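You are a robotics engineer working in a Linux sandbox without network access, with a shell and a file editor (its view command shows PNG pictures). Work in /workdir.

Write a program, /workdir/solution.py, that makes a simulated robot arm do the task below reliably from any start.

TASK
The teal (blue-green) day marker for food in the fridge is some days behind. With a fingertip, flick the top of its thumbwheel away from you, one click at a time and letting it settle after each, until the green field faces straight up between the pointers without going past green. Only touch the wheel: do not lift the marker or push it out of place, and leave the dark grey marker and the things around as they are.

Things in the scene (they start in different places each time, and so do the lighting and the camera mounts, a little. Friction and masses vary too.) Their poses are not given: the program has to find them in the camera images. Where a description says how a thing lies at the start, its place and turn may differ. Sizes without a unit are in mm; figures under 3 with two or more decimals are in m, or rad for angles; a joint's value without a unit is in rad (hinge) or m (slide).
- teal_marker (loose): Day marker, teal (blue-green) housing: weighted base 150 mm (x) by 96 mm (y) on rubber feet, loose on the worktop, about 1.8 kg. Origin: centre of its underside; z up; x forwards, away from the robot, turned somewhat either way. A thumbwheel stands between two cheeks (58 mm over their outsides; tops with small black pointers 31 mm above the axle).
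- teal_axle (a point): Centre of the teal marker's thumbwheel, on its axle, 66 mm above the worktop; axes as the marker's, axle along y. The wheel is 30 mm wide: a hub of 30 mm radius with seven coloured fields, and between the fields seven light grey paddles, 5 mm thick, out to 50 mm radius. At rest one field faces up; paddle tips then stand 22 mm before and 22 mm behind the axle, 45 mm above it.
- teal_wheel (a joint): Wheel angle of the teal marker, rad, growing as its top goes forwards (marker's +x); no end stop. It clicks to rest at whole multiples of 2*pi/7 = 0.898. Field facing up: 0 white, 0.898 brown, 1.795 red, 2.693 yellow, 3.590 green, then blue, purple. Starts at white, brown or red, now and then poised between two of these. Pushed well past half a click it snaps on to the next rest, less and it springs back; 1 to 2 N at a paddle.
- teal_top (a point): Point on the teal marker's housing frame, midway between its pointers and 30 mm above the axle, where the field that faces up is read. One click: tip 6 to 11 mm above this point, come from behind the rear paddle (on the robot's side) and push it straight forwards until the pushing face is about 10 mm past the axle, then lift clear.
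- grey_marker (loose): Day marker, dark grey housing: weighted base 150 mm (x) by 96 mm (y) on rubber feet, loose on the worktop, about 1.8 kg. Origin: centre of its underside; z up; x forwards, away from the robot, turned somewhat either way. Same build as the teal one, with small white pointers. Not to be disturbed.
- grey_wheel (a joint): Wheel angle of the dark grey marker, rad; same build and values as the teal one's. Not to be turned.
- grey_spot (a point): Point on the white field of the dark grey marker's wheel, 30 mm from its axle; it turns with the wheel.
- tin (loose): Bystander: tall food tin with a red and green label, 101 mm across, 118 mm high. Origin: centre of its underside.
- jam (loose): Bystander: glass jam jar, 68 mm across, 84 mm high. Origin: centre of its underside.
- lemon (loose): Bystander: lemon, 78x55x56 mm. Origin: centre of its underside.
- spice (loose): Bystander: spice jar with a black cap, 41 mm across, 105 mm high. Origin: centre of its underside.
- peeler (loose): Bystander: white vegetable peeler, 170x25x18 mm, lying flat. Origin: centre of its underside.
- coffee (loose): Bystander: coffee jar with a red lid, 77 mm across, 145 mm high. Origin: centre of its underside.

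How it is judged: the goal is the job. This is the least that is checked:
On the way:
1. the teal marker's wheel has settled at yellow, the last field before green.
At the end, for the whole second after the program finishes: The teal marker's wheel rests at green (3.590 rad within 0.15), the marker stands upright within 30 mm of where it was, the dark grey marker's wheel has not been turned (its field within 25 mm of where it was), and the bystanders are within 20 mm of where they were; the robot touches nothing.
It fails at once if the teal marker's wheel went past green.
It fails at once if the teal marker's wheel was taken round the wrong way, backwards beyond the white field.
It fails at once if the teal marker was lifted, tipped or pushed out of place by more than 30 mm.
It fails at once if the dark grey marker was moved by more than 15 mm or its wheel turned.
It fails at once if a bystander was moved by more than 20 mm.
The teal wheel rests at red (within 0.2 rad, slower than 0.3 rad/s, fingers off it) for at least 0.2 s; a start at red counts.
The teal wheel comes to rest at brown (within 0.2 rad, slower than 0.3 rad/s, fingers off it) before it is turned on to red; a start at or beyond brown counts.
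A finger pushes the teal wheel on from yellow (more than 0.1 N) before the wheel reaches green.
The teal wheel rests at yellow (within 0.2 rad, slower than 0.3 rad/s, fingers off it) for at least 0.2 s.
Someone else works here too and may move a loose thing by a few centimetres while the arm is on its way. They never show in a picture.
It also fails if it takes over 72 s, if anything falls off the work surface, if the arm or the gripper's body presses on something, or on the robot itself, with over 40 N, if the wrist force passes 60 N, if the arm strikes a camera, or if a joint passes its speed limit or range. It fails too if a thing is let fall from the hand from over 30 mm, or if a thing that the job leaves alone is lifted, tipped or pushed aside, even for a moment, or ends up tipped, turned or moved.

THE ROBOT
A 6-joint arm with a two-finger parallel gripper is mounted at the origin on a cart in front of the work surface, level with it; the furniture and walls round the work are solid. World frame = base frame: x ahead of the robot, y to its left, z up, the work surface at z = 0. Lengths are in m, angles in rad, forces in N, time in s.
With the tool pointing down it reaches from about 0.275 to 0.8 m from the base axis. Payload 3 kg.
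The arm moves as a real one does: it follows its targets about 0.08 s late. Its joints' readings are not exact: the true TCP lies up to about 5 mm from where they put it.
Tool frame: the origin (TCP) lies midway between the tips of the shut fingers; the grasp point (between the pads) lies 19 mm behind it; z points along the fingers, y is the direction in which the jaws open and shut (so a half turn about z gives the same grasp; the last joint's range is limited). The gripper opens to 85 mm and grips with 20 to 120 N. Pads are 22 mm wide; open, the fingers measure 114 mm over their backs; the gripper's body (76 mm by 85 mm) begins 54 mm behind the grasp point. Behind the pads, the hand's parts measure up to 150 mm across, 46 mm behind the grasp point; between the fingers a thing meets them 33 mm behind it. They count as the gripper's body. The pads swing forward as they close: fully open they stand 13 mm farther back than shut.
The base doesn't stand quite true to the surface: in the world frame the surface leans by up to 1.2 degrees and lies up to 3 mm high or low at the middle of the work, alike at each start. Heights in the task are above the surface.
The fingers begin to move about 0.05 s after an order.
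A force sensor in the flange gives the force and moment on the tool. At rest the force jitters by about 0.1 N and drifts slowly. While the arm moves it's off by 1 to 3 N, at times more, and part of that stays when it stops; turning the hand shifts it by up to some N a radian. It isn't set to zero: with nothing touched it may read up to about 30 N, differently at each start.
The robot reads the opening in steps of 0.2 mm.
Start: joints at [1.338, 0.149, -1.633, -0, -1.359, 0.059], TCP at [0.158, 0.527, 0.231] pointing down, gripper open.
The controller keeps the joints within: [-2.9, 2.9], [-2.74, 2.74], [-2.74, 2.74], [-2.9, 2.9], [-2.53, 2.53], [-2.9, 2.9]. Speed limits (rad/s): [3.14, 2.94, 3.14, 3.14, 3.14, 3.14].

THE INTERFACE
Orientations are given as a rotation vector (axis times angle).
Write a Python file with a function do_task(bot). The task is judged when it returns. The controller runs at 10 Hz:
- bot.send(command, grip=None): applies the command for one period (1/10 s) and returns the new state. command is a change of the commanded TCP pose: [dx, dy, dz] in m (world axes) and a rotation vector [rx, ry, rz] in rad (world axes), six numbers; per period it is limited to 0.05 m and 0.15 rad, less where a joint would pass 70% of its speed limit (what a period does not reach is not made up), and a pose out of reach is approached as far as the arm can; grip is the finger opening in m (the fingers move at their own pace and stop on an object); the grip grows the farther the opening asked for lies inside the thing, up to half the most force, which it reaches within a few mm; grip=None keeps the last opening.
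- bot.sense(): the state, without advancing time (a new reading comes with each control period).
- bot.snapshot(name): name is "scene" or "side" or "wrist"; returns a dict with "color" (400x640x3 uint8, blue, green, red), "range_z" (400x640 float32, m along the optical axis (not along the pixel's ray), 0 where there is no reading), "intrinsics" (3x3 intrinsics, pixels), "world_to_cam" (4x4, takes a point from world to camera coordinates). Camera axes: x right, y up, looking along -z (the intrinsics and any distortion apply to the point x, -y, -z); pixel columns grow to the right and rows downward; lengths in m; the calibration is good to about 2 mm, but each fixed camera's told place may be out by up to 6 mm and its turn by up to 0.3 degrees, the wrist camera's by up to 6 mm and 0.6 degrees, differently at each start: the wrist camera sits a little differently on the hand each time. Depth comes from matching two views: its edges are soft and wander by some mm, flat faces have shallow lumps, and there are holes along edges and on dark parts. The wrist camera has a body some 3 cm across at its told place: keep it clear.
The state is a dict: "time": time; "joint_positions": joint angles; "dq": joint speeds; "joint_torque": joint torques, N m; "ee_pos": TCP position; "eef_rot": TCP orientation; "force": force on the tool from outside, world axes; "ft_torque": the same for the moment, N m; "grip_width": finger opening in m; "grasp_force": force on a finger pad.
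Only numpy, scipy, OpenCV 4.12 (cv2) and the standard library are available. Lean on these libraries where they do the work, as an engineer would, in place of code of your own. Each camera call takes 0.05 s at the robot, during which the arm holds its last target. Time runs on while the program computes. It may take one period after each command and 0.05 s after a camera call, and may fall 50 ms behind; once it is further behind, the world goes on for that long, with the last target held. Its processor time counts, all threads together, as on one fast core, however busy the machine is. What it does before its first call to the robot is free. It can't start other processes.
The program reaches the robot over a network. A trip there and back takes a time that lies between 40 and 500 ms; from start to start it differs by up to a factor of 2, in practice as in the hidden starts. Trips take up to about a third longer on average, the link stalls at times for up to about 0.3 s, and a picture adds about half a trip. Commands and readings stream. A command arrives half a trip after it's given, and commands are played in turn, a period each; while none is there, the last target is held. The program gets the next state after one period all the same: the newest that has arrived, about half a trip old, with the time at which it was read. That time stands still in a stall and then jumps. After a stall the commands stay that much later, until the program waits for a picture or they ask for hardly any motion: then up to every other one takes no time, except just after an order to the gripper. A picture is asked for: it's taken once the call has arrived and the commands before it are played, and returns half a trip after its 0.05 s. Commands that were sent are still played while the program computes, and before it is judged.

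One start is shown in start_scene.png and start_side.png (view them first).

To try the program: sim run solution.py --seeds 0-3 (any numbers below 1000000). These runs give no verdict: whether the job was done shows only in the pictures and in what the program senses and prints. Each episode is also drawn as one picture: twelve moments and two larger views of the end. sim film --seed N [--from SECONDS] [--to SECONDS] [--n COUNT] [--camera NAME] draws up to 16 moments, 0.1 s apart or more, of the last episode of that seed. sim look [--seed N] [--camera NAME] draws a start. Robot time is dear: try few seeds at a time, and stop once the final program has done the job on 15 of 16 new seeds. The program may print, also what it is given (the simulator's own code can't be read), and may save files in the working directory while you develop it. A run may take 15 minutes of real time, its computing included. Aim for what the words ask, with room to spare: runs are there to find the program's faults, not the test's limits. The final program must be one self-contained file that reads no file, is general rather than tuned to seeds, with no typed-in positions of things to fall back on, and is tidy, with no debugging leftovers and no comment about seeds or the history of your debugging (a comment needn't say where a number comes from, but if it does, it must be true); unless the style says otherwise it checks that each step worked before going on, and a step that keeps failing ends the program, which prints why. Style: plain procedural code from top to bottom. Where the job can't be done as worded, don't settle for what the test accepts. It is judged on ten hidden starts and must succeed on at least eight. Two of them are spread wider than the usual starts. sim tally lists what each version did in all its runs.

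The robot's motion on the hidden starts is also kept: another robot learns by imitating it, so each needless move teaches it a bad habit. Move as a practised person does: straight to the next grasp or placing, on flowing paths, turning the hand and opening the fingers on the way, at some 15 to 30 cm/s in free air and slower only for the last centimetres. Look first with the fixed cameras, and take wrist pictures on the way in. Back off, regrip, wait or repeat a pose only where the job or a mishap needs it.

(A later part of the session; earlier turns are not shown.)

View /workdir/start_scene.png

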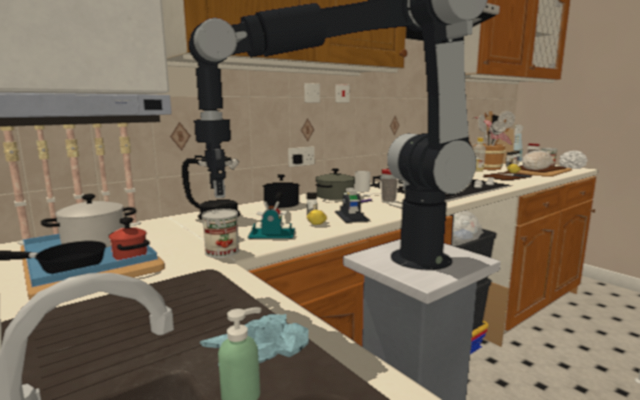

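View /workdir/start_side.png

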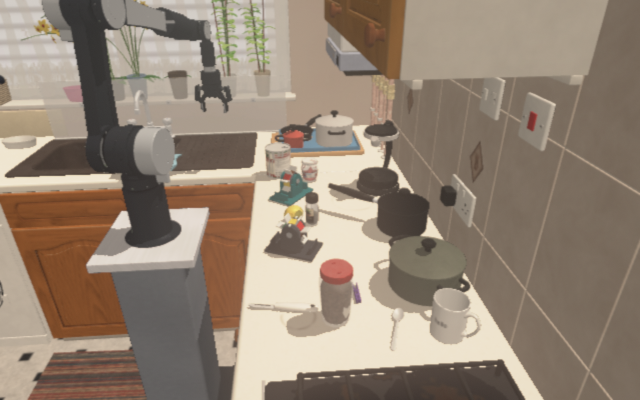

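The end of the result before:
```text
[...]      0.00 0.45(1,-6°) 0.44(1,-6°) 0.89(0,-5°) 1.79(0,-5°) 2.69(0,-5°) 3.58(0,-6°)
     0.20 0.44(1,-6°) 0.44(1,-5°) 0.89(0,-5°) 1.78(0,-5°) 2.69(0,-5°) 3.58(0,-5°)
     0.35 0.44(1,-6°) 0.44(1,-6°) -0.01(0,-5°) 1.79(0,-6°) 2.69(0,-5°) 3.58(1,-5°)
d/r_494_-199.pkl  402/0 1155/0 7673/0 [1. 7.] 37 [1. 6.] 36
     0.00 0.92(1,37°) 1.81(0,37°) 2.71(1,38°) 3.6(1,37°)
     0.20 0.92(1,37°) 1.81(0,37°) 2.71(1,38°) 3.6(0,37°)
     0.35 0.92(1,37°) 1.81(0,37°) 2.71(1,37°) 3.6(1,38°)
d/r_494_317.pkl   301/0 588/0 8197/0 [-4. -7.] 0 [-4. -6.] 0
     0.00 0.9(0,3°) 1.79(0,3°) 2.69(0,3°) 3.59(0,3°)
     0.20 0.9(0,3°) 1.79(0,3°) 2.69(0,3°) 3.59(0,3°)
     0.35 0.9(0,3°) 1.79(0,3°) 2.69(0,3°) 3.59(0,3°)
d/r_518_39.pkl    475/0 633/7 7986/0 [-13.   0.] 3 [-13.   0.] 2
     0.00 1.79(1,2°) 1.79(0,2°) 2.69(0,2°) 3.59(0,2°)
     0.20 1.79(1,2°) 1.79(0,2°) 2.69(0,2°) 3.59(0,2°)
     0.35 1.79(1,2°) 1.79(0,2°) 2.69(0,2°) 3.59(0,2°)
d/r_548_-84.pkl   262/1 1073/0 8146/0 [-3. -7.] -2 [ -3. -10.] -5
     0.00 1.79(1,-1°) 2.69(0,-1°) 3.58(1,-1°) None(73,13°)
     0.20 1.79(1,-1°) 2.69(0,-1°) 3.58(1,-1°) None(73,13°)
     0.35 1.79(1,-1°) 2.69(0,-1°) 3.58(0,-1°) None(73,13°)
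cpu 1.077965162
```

```bash
cd /workdir; cat solution.py; sim run solution.py --seeds 100-107 | grep -v drawn
```

```text
"""Click the teal day marker's thumbwheel on to green with the shut fingertips.

The fixed cameras find the marker. From then on the hand runs a small loop (down behind
the rear paddle, forwards, up, back), and one wrist picture per loop gives the marker's
pose and the wheel's angle.
"""
import cv2
import numpy as np
from scipy.optimize import least_squares
from scipy.spatial import cKDTree
from scipy.spatial.transform import Rotation

cv2.setNumThreads(1)

PERIOD = 0.1

# The marker.
BASE_SIZE = np.array([0.150, 0.096])
AXLE_ABOVE_BASE = 0.054
HUB_RADIUS = 0.030
PADDLE_RADIUS = 0.050
PADDLE_HALF_THICKNESS = 0.0025
CLICK = 2 * np.pi / 7
FIELDS = ["white", "brown", "red", "yellow", "green", "blue", "purple"]
FIELD_HUES = np.array([21, 2, 49, 137, 225, 280])  # degrees, brown to purple
GOAL = FIELDS.index("green")
REST_TOLERANCE = 0.12

# The shut fingers, in the tool frame.
PAD_FACE_X = 0.011
PAD_TOP_Z = -0.0375

# The loop: places of the TCP in the marker's axes, from the axle.
ARRIVAL = np.array([-0.042, 0.0, 0.075])
READY = np.array([-0.048, 0.0, 0.060])
PUSH_END = np.array([0.010 - PAD_FACE_X, 0.0, HUB_RADIUS + 0.0085])
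HIGHEST_PUSH = 0.043

TRAVEL_SPEED = 0.27
RETURN_SPEED = 0.15
PUSH_SPEED = 0.08
INNER_REACH = 0.33
FORCE_LIMIT = 12.0
TRIES = 3


class StepFailed(Exception):
    """A step did not work; the message says why."""


# ---------------------------------------------------------------- geometry

def transform(matrix, points):
    return cv2.transform(points.reshape(1, -1, 3), matrix[:3]).reshape(points.shape)


def in_box(points, centre, half_size):
    inside = cv2.inRange(points[None], np.subtract(centre, half_size), np.add(centre, half_size))
    return points[inside[0] > 0]


def marker_frame(origin, yaw):
    frame = np.eye(4)
    frame[:3, :3] = Rotation.from_euler("z", yaw).as_matrix()
    frame[:3, 3] = origin
    return frame


def hand_turn(marker):
    """Fingers down, with the pads' narrow side and the camera facing the marker's +x."""
    return Rotation.from_matrix(marker[:3, :3]) * Rotation.from_euler("x", np.pi)


def bezier(*controls):
    t = np.linspace(0, 1, 100)[:, None]
    points = list(controls)
    while len(points) > 1:
        points = [(1 - t) * a + t * b for a, b in zip(points, points[1:])]
    return points[0]


# ---------------------------------------------------------------- seeing

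def read_picture(picture, max_step, margin=0):
    """Camera-frame points and their colours.

    Depth steps over max_step are left out, and so are margin columns on either side.
    """
    depth, k = picture["range_z"], picture["intrinsics"]
    kernel = np.ones((3, 3), np.uint8)
    step = cv2.dilate(depth, kernel) - cv2.erode(np.where(depth > 0, depth, np.float32(99)), kernel)
    good = (depth > 0) & (step < max_step)
    good[:, :margin] = good[:, good.shape[1] - margin:] = False
    rows, cols = np.nonzero(good)
    z = depth[rows, cols]
    points = np.column_stack([(cols - k[0, 2]) / k[0, 0] * z, (k[1, 2] - rows) / k[1, 1] * z, -z])
    return points, picture["color"][rows, cols]


def balanced_hsv(colours, neutral):
    """Hue in degrees, saturation and value, with the colour neutral taken as white."""
    return cv2.cvtColor(np.float32(colours / neutral)[None], cv2.COLOR_BGR2HSV)[0].T


def teal_points(points, colours):
    """The world points in the work area that have the housing's colour, judged against the worktop's."""
    x, y, z = points.T
    in_area = (x > 0.28) & (x * x + y * y < 0.73 ** 2) & (z > -0.02) & (z < 0.11)
    points, colours = points[in_area], colours[in_area]
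    worktop = colours[points[:, 2] < 0.015][::10]
    if len(worktop) < 20:
        return points[:0]
    hue, saturation, value = balanced_hsv(colours, np.percentile(worktop, 60, axis=0))
    return points[(hue > 165) & (hue < 198) & (saturation > 0.13) & (saturation * value > 0.06)]


def fit_base(points, trim):
    """Marker frame (origin at the axle) from teal points, and the misfit of the base's size.

    trim is the percentage of points that may lie beyond each edge of the base.
    """
    if len(points) < 100:
        raise StepFailed("the teal marker is not in view")
    points = points[::1 + len(points) // 2500]
    seeds = points[::1 + len(points) // 100, :2]
    crowd = cKDTree(points[:, :2]).query_ball_point(seeds, 0.08, return_length=True)
    middle = seeds[np.argmax(crowd)]
    for _ in range(2):
        near = points[np.linalg.norm(points[:, :2] - middle, axis=1) < 0.11]
        middle = near[:, :2].mean(axis=0)
    base = near[near[:, 2] < np.percentile(near[:, 2], 10) + 0.012]

    yaws = np.radians(np.arange(-70, 70.5, 1.0))
    axes = Rotation.from_euler("z", yaws[:, None]).as_matrix()[:, :2, :2]
    low, high = np.percentile(base[:, :2] @ axes, [trim, 100 - trim], axis=1)
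    size = high - low
    best = np.argmin(np.where(size[:, 0] > size[:, 1], size.prod(axis=1), np.inf))
    centre = axes[best] @ (low[best] + high[best]) / 2
    origin = np.append(centre, np.median(base[:, 2]) + AXLE_ABOVE_BASE)
    return marker_frame(origin, yaws[best]), np.abs(size[best] - BASE_SIZE).max()


def find_marker(bot):
    """Rough marker frame from the two fixed cameras."""
    for _ in range(TRIES):
        seen = []
        for name in ("scene", "side"):
            picture = bot.snapshot(name)
            points, colours = read_picture(picture, 0.05)
            seen.append(teal_points(transform(np.linalg.inv(picture["world_to_cam"]), points), colours))
        seen = np.vstack(seen)
        if len(seen) >= 100:
            return fit_base(seen, 2.0)[0]
    raise StepFailed("the fixed cameras do not show the teal marker")


def camera_mount(bot):
    """The wrist camera's told pose in the tool frame. The arm must be at rest."""
    world_to_cam = bot.snapshot("wrist")["world_to_cam"]
    state = bot.sense()
    tool = np.eye(4)
    tool[:3, :3] = Rotation.from_rotvec(state["eef_rot"]).as_matrix()
    tool[:3, 3] = state["ee_pos"]
    return np.linalg.inv(world_to_cam @ tool)


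def camera_error(points):
    """How far the shut pads appear from where they are; points are in the tool frame."""
    points = in_box(points, [0, 0, -0.025], [0.025, 0.025, 0.025])
    side = points[(np.abs(points[:, 2] + 0.021) < 0.008) & (points[:, 0] > -0.002)]
    if len(side) < 60:
        raise StepFailed("the wrist camera does not show the pads")
    face = side[np.abs(side[:, 0] - np.percentile(side[:, 0], 75)) < 0.0015]
    x = np.median(face[:, 0])
    y = np.percentile(face[:, 1], [5, 95]).mean()
    top = in_box(points, [x - PAD_FACE_X, y, PAD_TOP_Z], [0.007, 0.002, 0.010])
    if len(top) < 30:
        raise StepFailed("the wrist camera does not show the top of the pads")
    return np.array([x - PAD_FACE_X, y, np.median(top[:, 2]) - PAD_TOP_Z])


def wheel_distances(xz, phase):
    """Distances of points (from the axle) to the hub and to the paddles, and their field slot.

    Slot 0 is the field that is turned forwards from straight up by phase, slot 1 the next behind.
    """
    radius = np.hypot(xz[:, 0], xz[:, 1])
    behind = phase - np.arctan2(xz[:, 0], xz[:, 1])
    slot = np.round(behind / CLICK).astype(int)
    off_field = np.abs(behind - slot * CLICK)
    off_paddle = CLICK / 2 - off_field
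    to_hub = radius * np.cos(off_field) - HUB_RADIUS
    to_paddle = np.maximum(radius * np.sin(off_paddle) - PADDLE_HALF_THICKNESS,
                           radius * np.cos(off_paddle) - PADDLE_RADIUS)
    return to_hub, to_paddle, slot


def name_fields(colours, grey):
    """Index into FIELDS for each colour; grey is how the paddles look in the same light."""
    hue, saturation, _ = balanced_hsv(colours, grey)
    nearest = np.argmin(np.abs((hue[:, None] - FIELD_HUES + 180) % 360 - 180), axis=1)
    return np.where(saturation < 0.14, 0, nearest + 1)


def fit_wheel(marker, points, colours):
    """The marker frame refined on the wheel's outline, and the wheel's angle."""
    local = transform(np.linalg.inv(marker), points)
    on_wheel = ((np.abs(local[:, 1]) < 0.010) & (local[:, 2] > 0)
                & (local[:, 0] ** 2 + local[:, 2] ** 2 < (PADDLE_RADIUS + 0.006) ** 2))
    xz, colours = local[on_wheel][:, [0, 2]], colours[on_wheel].astype(float)
    if len(xz) < 300:
        raise StepFailed("the wheel is not in view")
    sample = xz[::1 + len(xz) // 800]

    def misfit(guess):
        return np.minimum(*wheel_distances(sample - guess[:2], guess[2])[:2])

    starts = [np.array([0, 0, phase]) for phase in np.linspace(-CLICK / 2, CLICK / 2, 18, endpoint=False)]
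    start = min(starts, key=lambda guess: np.minimum(np.abs(misfit(guess)), 0.004).sum())
    fit = least_squares(misfit, start, loss="cauchy", f_scale=0.001, x_scale=[0.001, 0.001, 0.03], max_nfev=25)
    if np.mean(np.abs(fit.fun) < 0.002) < 0.7:
        raise StepFailed("the wheel's outline does not fit")
    shift, phase = fit.x[:2], fit.x[2]

    to_hub, to_paddle, slot = wheel_distances(xz - shift, phase)
    on_field = (np.abs(to_hub) < 0.002) & (to_paddle > 0.002)
    on_paddle = (np.abs(to_paddle) < 0.002) & (to_hub > 0.004)
    if min(on_field.sum(), on_paddle.sum()) < 40:
        raise StepFailed("the wheel's fields are not in view")
    fields = name_fields(colours[on_field], np.median(colours[on_paddle], axis=0))
    votes = np.bincount((fields - slot[on_field]) % len(FIELDS))
    if votes.max() < 0.6 * votes.sum():
        raise StepFailed("the colour of the upper field is unclear")
    return marker @ marker_frame([shift[0], 0, shift[1]], 0), np.argmax(votes) * CLICK + phase


def look(bot, hand, mount):
    """One wrist picture: the marker frame, and the wheel's angle (None if the base is not all in view)."""
    picture = bot.snapshot("wrist")
    tool = np.linalg.inv(mount @ picture["world_to_cam"])
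    if np.linalg.norm(tool[:3, 3] - hand["place"]) > 0.012:
        hand.update(place=tool[:3, 3], turn=Rotation.from_matrix(tool[:3, :3]))
    points, colours = read_picture(picture, 0.006, margin=140)
    points = transform(mount, points)
    points = transform(tool, points - camera_error(points))
    marker, size_error = fit_base(teal_points(points, colours), 0.3)
    if size_error > 0.010:
        return marker, None
    return fit_wheel(marker, points, colours)


# ---------------------------------------------------------------- moving

def follow(bot, hand, path, turn, speed, ramp, guarded=False):
    """Run along path with the fingers shut, turning on the way and easing in and out.

    A guarded move stops at an unexpected force and returns False.
    """
    along = np.append(0, np.cumsum(np.linalg.norm(np.diff(path, axis=0), axis=1)))
    swing = (turn * hand["turn"].inv()).as_rotvec()
    duration = max(along[-1] / speed, np.linalg.norm(swing) / 0.9) + ramp
    steps = int(np.ceil(duration / PERIOD))
    times = (np.arange(steps) + 0.5) * PERIOD
    shares = np.minimum(np.minimum(times, times[::-1]), ramp)
    shares /= shares.sum()
    force_before = bot.sense()["force"]
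    for share, done in zip(shares, np.cumsum(shares)):
        place = np.array([np.interp(done * along[-1], along, axis) for axis in path.T])
        state = bot.send(np.append(place - hand["place"], share * swing), grip=0.0)
        hand.update(place=place, turn=Rotation.from_rotvec(share * swing) * hand["turn"])
        if guarded and np.linalg.norm(state["force"] - force_before) > FORCE_LIMIT:
            return False
    return True


def approach(bot, hand, marker):
    """Go to the arrival place above and behind the wheel, coming down onto it."""
    arrival = transform(marker, ARRIVAL)
    rise = min(0.04, 0.3 * np.linalg.norm(arrival - hand["place"]))
    path = bezier(hand["place"], arrival + [0, 0, rise], arrival)
    reach = np.hypot(path[:, 0], path[:, 1])
    path[:, :2] *= np.maximum(1, min(INNER_REACH, reach[0], reach[-1]) / reach)[:, None]
    follow(bot, hand, path, hand_turn(marker), TRAVEL_SPEED, 0.5)


def flick(bot, hand, marker, past_rest, extra):
    """One loop: down behind the rear paddle, push it over, lift clear and come back.

    past_rest is how far the wheel stands beyond its last rest; extra lengthens the push.
    """
    turn = hand_turn(marker)
    ready = transform(marker, READY)
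    end = PUSH_END + [extra, 0, -extra / 2]
    # A poised wheel holds the following paddle high, and the tip has to pass over it.
    lean = 1.5 * CLICK - past_rest
    following_top = PADDLE_RADIUS * np.cos(lean) + PADDLE_HALF_THICKNESS * np.sin(lean)
    end[2] = np.clip(following_top + 0.005, end[2], HIGHEST_PUSH)
    behind = transform(marker, np.array([READY[0], 0, end[2]]))
    push = bezier(hand["place"], ready, behind, behind, transform(marker, end))
    if not follow(bot, hand, push, turn, PUSH_SPEED, 0.25, guarded=True):
        print("Met an unexpected force; lifting clear.")
    above = np.append(hand["place"][:2], ready[2])
    follow(bot, hand, bezier(hand["place"], above, above, ready), turn, RETURN_SPEED, 0.25)


# ---------------------------------------------------------------- the job

def inspect(bot, hand, mount):
    """Marker frame and wheel angle, seen from near the ready place; follows a moved marker."""
    for _ in range(TRIES + 1):
        try:
            marker, angle = look(bot, hand, mount)
        except StepFailed as failure:
            reason = str(failure)
            continue
        off = np.linalg.norm((transform(marker, READY) - hand["place"])[:2])
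        if angle is not None and off < 0.030:
            return marker, angle
        reason = "could not line up with the teal marker"
        approach(bot, hand, marker)
    raise StepFailed(reason)


def turn_to_green(bot):
    state = bot.sense()
    hand = {"place": np.array(state["ee_pos"]), "turn": Rotation.from_rotvec(state["eef_rot"])}
    mount = camera_mount(bot)
    approach(bot, hand, find_marker(bot))
    marker, angle = inspect(bot, hand, mount)

    misses = 0
    while abs(angle - GOAL * CLICK) > REST_TOLERANCE:
        if angle > GOAL * CLICK:
            raise StepFailed(f"the wheel reads {angle:.2f} rad, which is past green")
        wanted = int(np.floor((angle + REST_TOLERANCE) / CLICK)) + 1
        flick(bot, hand, marker, angle - (wanted - 1) * CLICK, 0.002 * misses)
        marker, angle = inspect(bot, hand, mount)
        if angle > wanted * CLICK - REST_TOLERANCE:
            misses = 0
            print(f"Clicked on to {FIELDS[round(angle / CLICK) % len(FIELDS)]} ({angle:.2f} rad).")
        else:
            misses += 1
            print(f"The wheel did not reach {FIELDS[wanted]} ({angle:.2f} rad).")
            if misses == TRIES:
                raise StepFailed(f"the wheel would not click on to {FIELDS[wanted]}")


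def do_task(bot):
    try:
        turn_to_green(bot)
        print("Done: green faces up.")
    except StepFailed as failure:
        print(f"Stopped: {failure}.")
seed 100: ran (14.56 s)
  peaks (forces smoothed over 0.04 s; joint_speed as a share of its limit): {'wrist_N': 3.99, 'joint_speed': 0.16}
  printed:
    Clicked on to brown (0.89 rad).
    Clicked on to red (1.78 rad).
    Clicked on to yellow (2.68 rad).
    Clicked on to green (3.58 rad).
    Done: green faces up.
seed 101: ran (17.4 s)
  peaks (forces smoothed over 0.04 s; joint_speed as a share of its limit): {'wrist_N': 4.62, 'joint_speed': 0.26}
  printed:
    Clicked on to brown (0.89 rad).
    Clicked on to red (1.79 rad).
    Clicked on to yellow (2.69 rad).
    Clicked on to green (3.59 rad).
    Done: green faces up.
seed 102: ran (14.79 s)
  peaks (forces smoothed over 0.04 s; joint_speed as a share of its limit): {'wrist_N': 4.87, 'joint_speed': 0.16}
  printed:
    Clicked on to brown (0.90 rad).
    Clicked on to red (1.79 rad).
    Clicked on to yellow (2.69 rad).
    Clicked on to green (3.59 rad).
    Done: green faces up.
seed 103: ran (14.72 s)
  peaks (forces smoothed over 0.04 s; joint_speed as a share of its limit): {'wrist_N': 4.09, 'joint_speed': 0.24}
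  printed:
    Clicked on to red (1.80 rad).
    Clicked on to yellow (2.70 rad).
    Clicked on to green (3.59 rad).
    Done: green faces up.
seed 104: ran (10.52 s)
  peaks (forces smoothed over 0.04 s; joint_speed as a share of its limit): {'wrist_N': 4.58, 'joint_speed': 0.2}
  printed:
    Clicked on to yellow (2.68 rad).
    Clicked on to green (3.58 rad).
    Done: green faces up.
seed 105: ran (14.89 s)
  peaks (forces smoothed over 0.04 s; joint_speed as a share of its limit): {'wrist_N': 4.37, 'joint_speed': 0.2}
  printed:
    Clicked on to brown (0.89 rad).
    Clicked on to red (1.79 rad).
    Clicked on to yellow (2.68 rad).
    Clicked on to green (3.59 rad).
    Done: green faces up.
seed 106: ran (15.33 s)
  peaks (forces smoothed over 0.04 s; joint_speed as a share of its limit): {'wrist_N': 5.25, 'joint_speed': 0.22}
  printed:
    Clicked on to brown (0.89 rad).
    Clicked on to red (1.79 rad).
    Clicked on to yellow (2.68 rad).
    Clicked on to green (3.58 rad).
    Done: green faces up.
seed 107: ran (9.79 s)
  peaks (forces smoothed over 0.04 s; joint_speed as a share of its limit): {'wrist_N': 5.22, 'joint_speed': 0.19}
  printed:
    Clicked on to yellow (2.68 rad).
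    Clicked on to green (3.58 rad).
    Done: green faces up.
8 run
```

```bash
cd /workdir; sim run solution.py --seeds 108-115 | grep -v drawn; python3 - <<'E'
import cv2,glob,numpy as np,os
ims=[]
for s in range(100,116):
    im=cv2.imread(max(glob.glob(f'pics/film_*_{s}.png'),key=os.path.getmtime))
    a=cv2.resize(im[675:,130:470],None,fx=.7,fy=.7); b=cv2.resize(im[790:1090,800:1030],(240,a.shape[0]))
    ims.append(np.hstack([a,b]))
cv2.imwrite('a.png',np.vstack([np.hstack(ims[i:i+4]) for i in range(0,16,4)]))
E
sim tally
```

View /workdir/a.png

```text
seed 108: ran (13.6 s)
  peaks (forces smoothed over 0.04 s; joint_speed as a share of its limit): {'wrist_N': 4.99, 'joint_speed': 0.17}
  printed:
    Clicked on to red (1.79 rad).
    Clicked on to yellow (2.68 rad).
    Clicked on to green (3.58 rad).
    Done: green faces up.
seed 109: ran (12.16 s)
  peaks (forces smoothed over 0.04 s; joint_speed as a share of its limit): {'wrist_N': 4.51, 'joint_speed': 0.18}
  printed:
    Clicked on to red (1.79 rad).
    Clicked on to yellow (2.69 rad).
    Clicked on to green (3.59 rad).
    Done: green faces up.
seed 110: ran (14.47 s)
  peaks (forces smoothed over 0.04 s; joint_speed as a share of its limit): {'wrist_N': 4.44, 'joint_speed': 0.23}
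  printed:
    Clicked on to red (1.79 rad).
    Clicked on to yellow (2.69 rad).
    Clicked on to green (3.59 rad).
    Done: green faces up.
seed 111: ran (14.82 s)
  peaks (forces smoothed over 0.04 s; joint_speed as a share of its limit): {'wrist_N': 4.05, 'joint_speed': 0.18}
  printed:
    Clicked on to brown (0.89 rad).
    Clicked on to red (1.79 rad).
    Clicked on to yellow (2.69 rad).
    Clicked on to green (3.59 rad).
    Done: green faces up.
seed 112: ran (12.6 s)
  peaks (forces smoothed over 0.04 s; joint_speed as a share of its limit): {'wrist_N': 4.07, 'joint_speed': 0.18}
  printed:
    Clicked on to red (1.78 rad).
    Clicked on to yellow (2.68 rad).
    Clicked on to green (3.58 rad).
    Done: green faces up.
seed 113: ran (13.29 s)
  peaks (forces smoothed over 0.04 s; joint_speed as a share of its limit): {'wrist_N': 4.36, 'joint_speed': 0.26}
  printed:
    Clicked on to red (1.78 rad).
    Clicked on to yellow (2.68 rad).
    Clicked on to green (3.58 rad).
    Done: green faces up.
seed 114: ran (16.55 s)
  peaks (forces smoothed over 0.04 s; joint_speed as a share of its limit): {'wrist_N': 4.0, 'joint_speed': 0.24}
  printed:
    Clicked on to brown (0.89 rad).
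    Clicked on to red (1.78 rad).
    Clicked on to yellow (2.68 rad).
    Clicked on to green (3.58 rad).
    Done: green faces up.
seed 115: ran (14.08 s)
  peaks (forces smoothed over 0.04 s; joint_speed as a share of its limit): {'wrist_N': 4.19, 'joint_speed': 0.25}
  printed:
    Clicked on to red (1.80 rad).
    Clicked on to yellow (2.69 rad).
    Clicked on to green (3.59 rad).
    Done: green faces up.
8 run
version 1, cap.py: 6 runs, on seeds 0-5; peak wrist force 0 N, highest fall 0 mm, largest shift of a thing to be left alone 0 mm
version 2, cap2.py: 2 runs, on seeds 0-1; peak wrist force 1 N, highest fall 0 mm, largest shift of a thing to be left alone 0 mm
version 3, dev.py: 2 runs, on seeds 0-1; peak wrist force 19 N, highest fall 0 mm, largest shift of a thing to be left alone 0 mm
version 4, dev.py: 6 runs, on seeds 2-7; peak wrist force 5 N, highest fall 0 mm, largest shift of a thing to be left alone 0 mm
version 5, dev.py: 2 runs, on seeds 4-5; peak wrist force 2 N, highest fall 0 mm, largest shift of a thing to be left alone 0 mm
version 6, dev.py: 8 runs, on seeds 4-11; peak wrist force 5 N, highest fall 0 mm, largest shift of a thing to be left alone 0 mm
version 7, dev.py: 5 runs, on seeds 12-16; peak wrist force 5 N, highest fall 0 mm, largest shift of a thing to be left alone 0 mm
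version 8, dev.py: 1 runs, on seeds 2; peak wrist force 5 N, highest fall 0 mm, largest shift of a thing to be left alone 0 mm
version 9, solution.py as it stands: 16 runs, on seeds 100-115; peak wrist force 5 N, highest fall 0 mm, largest shift of a thing to be left alone 0 mm
```

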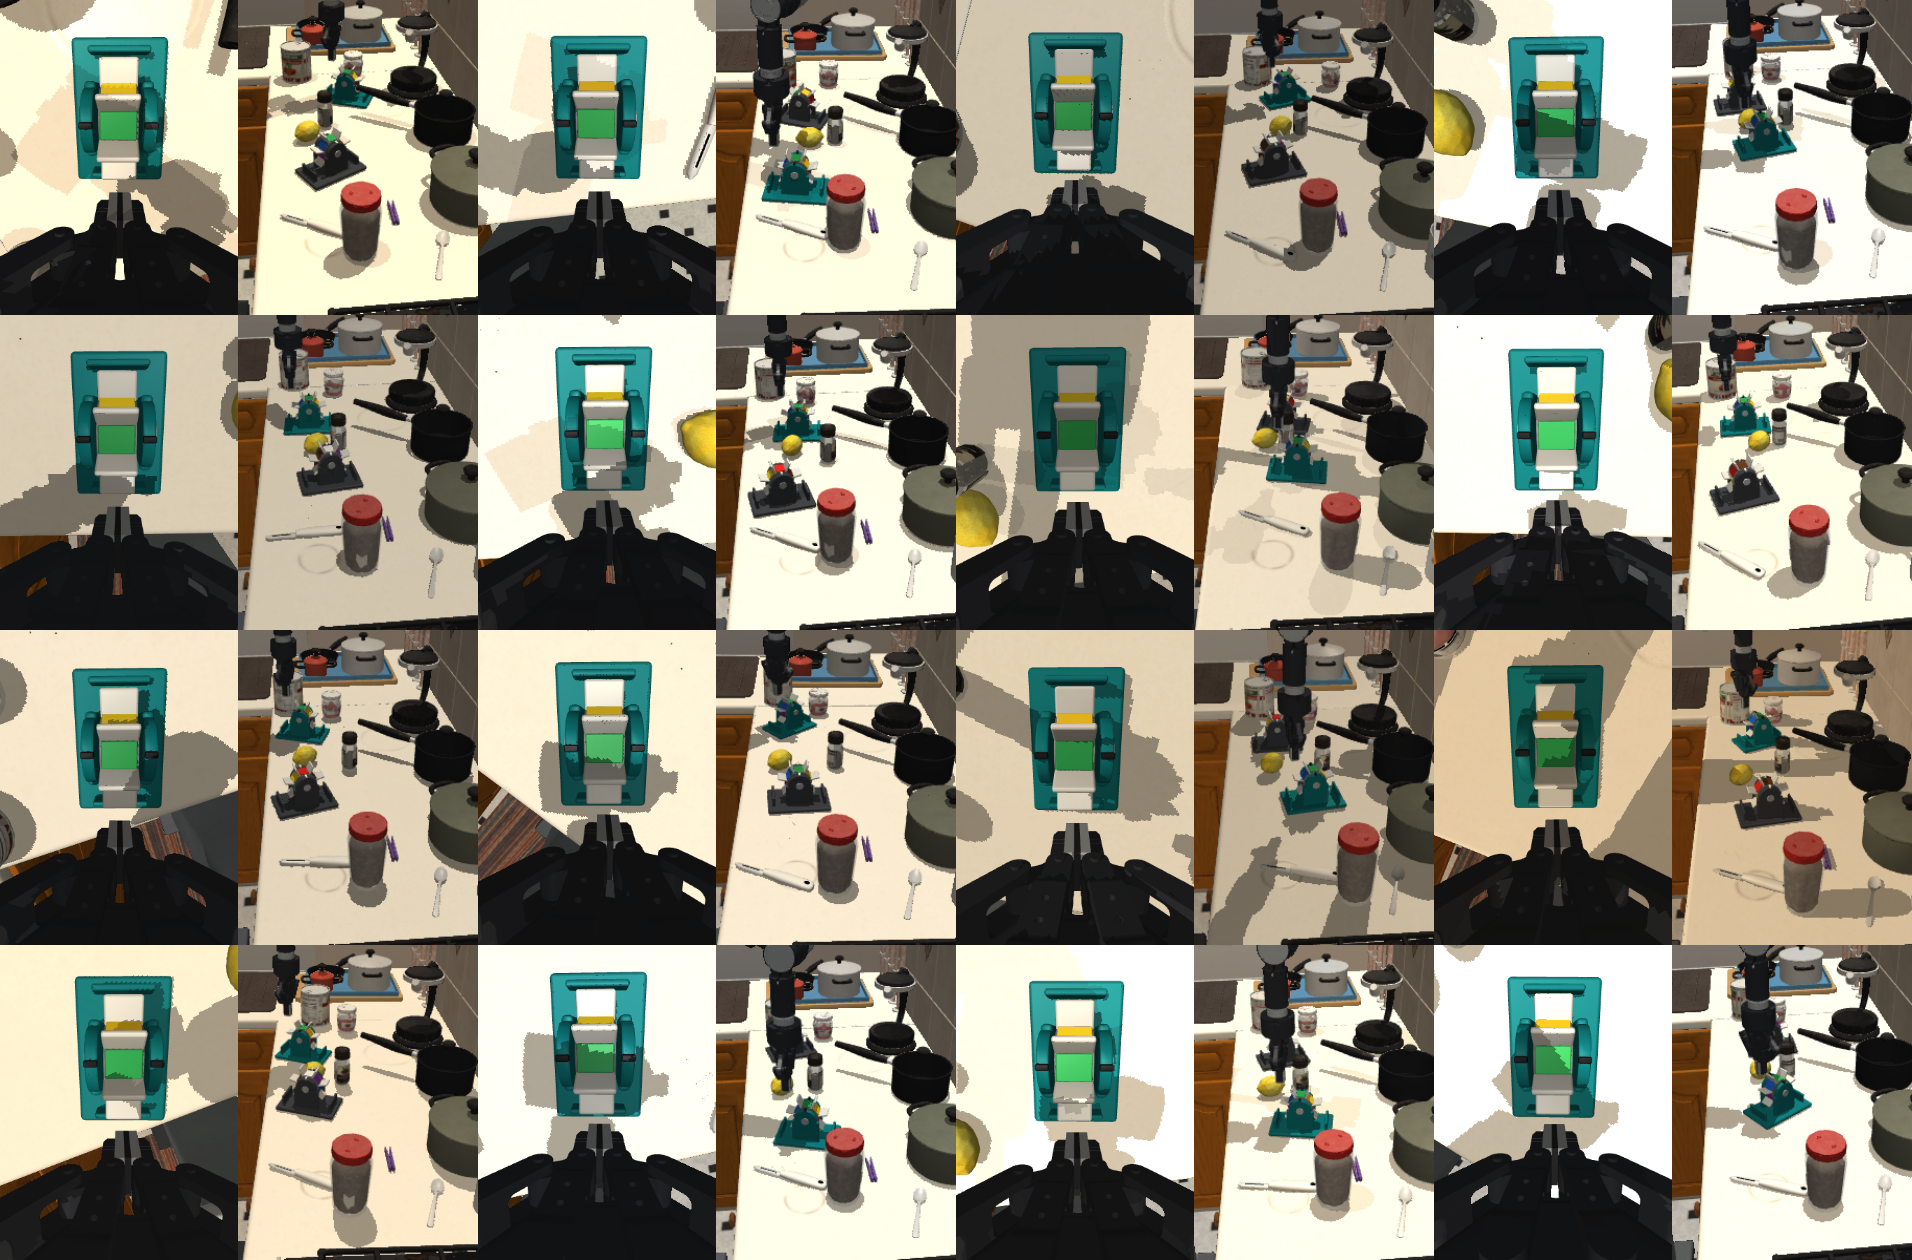

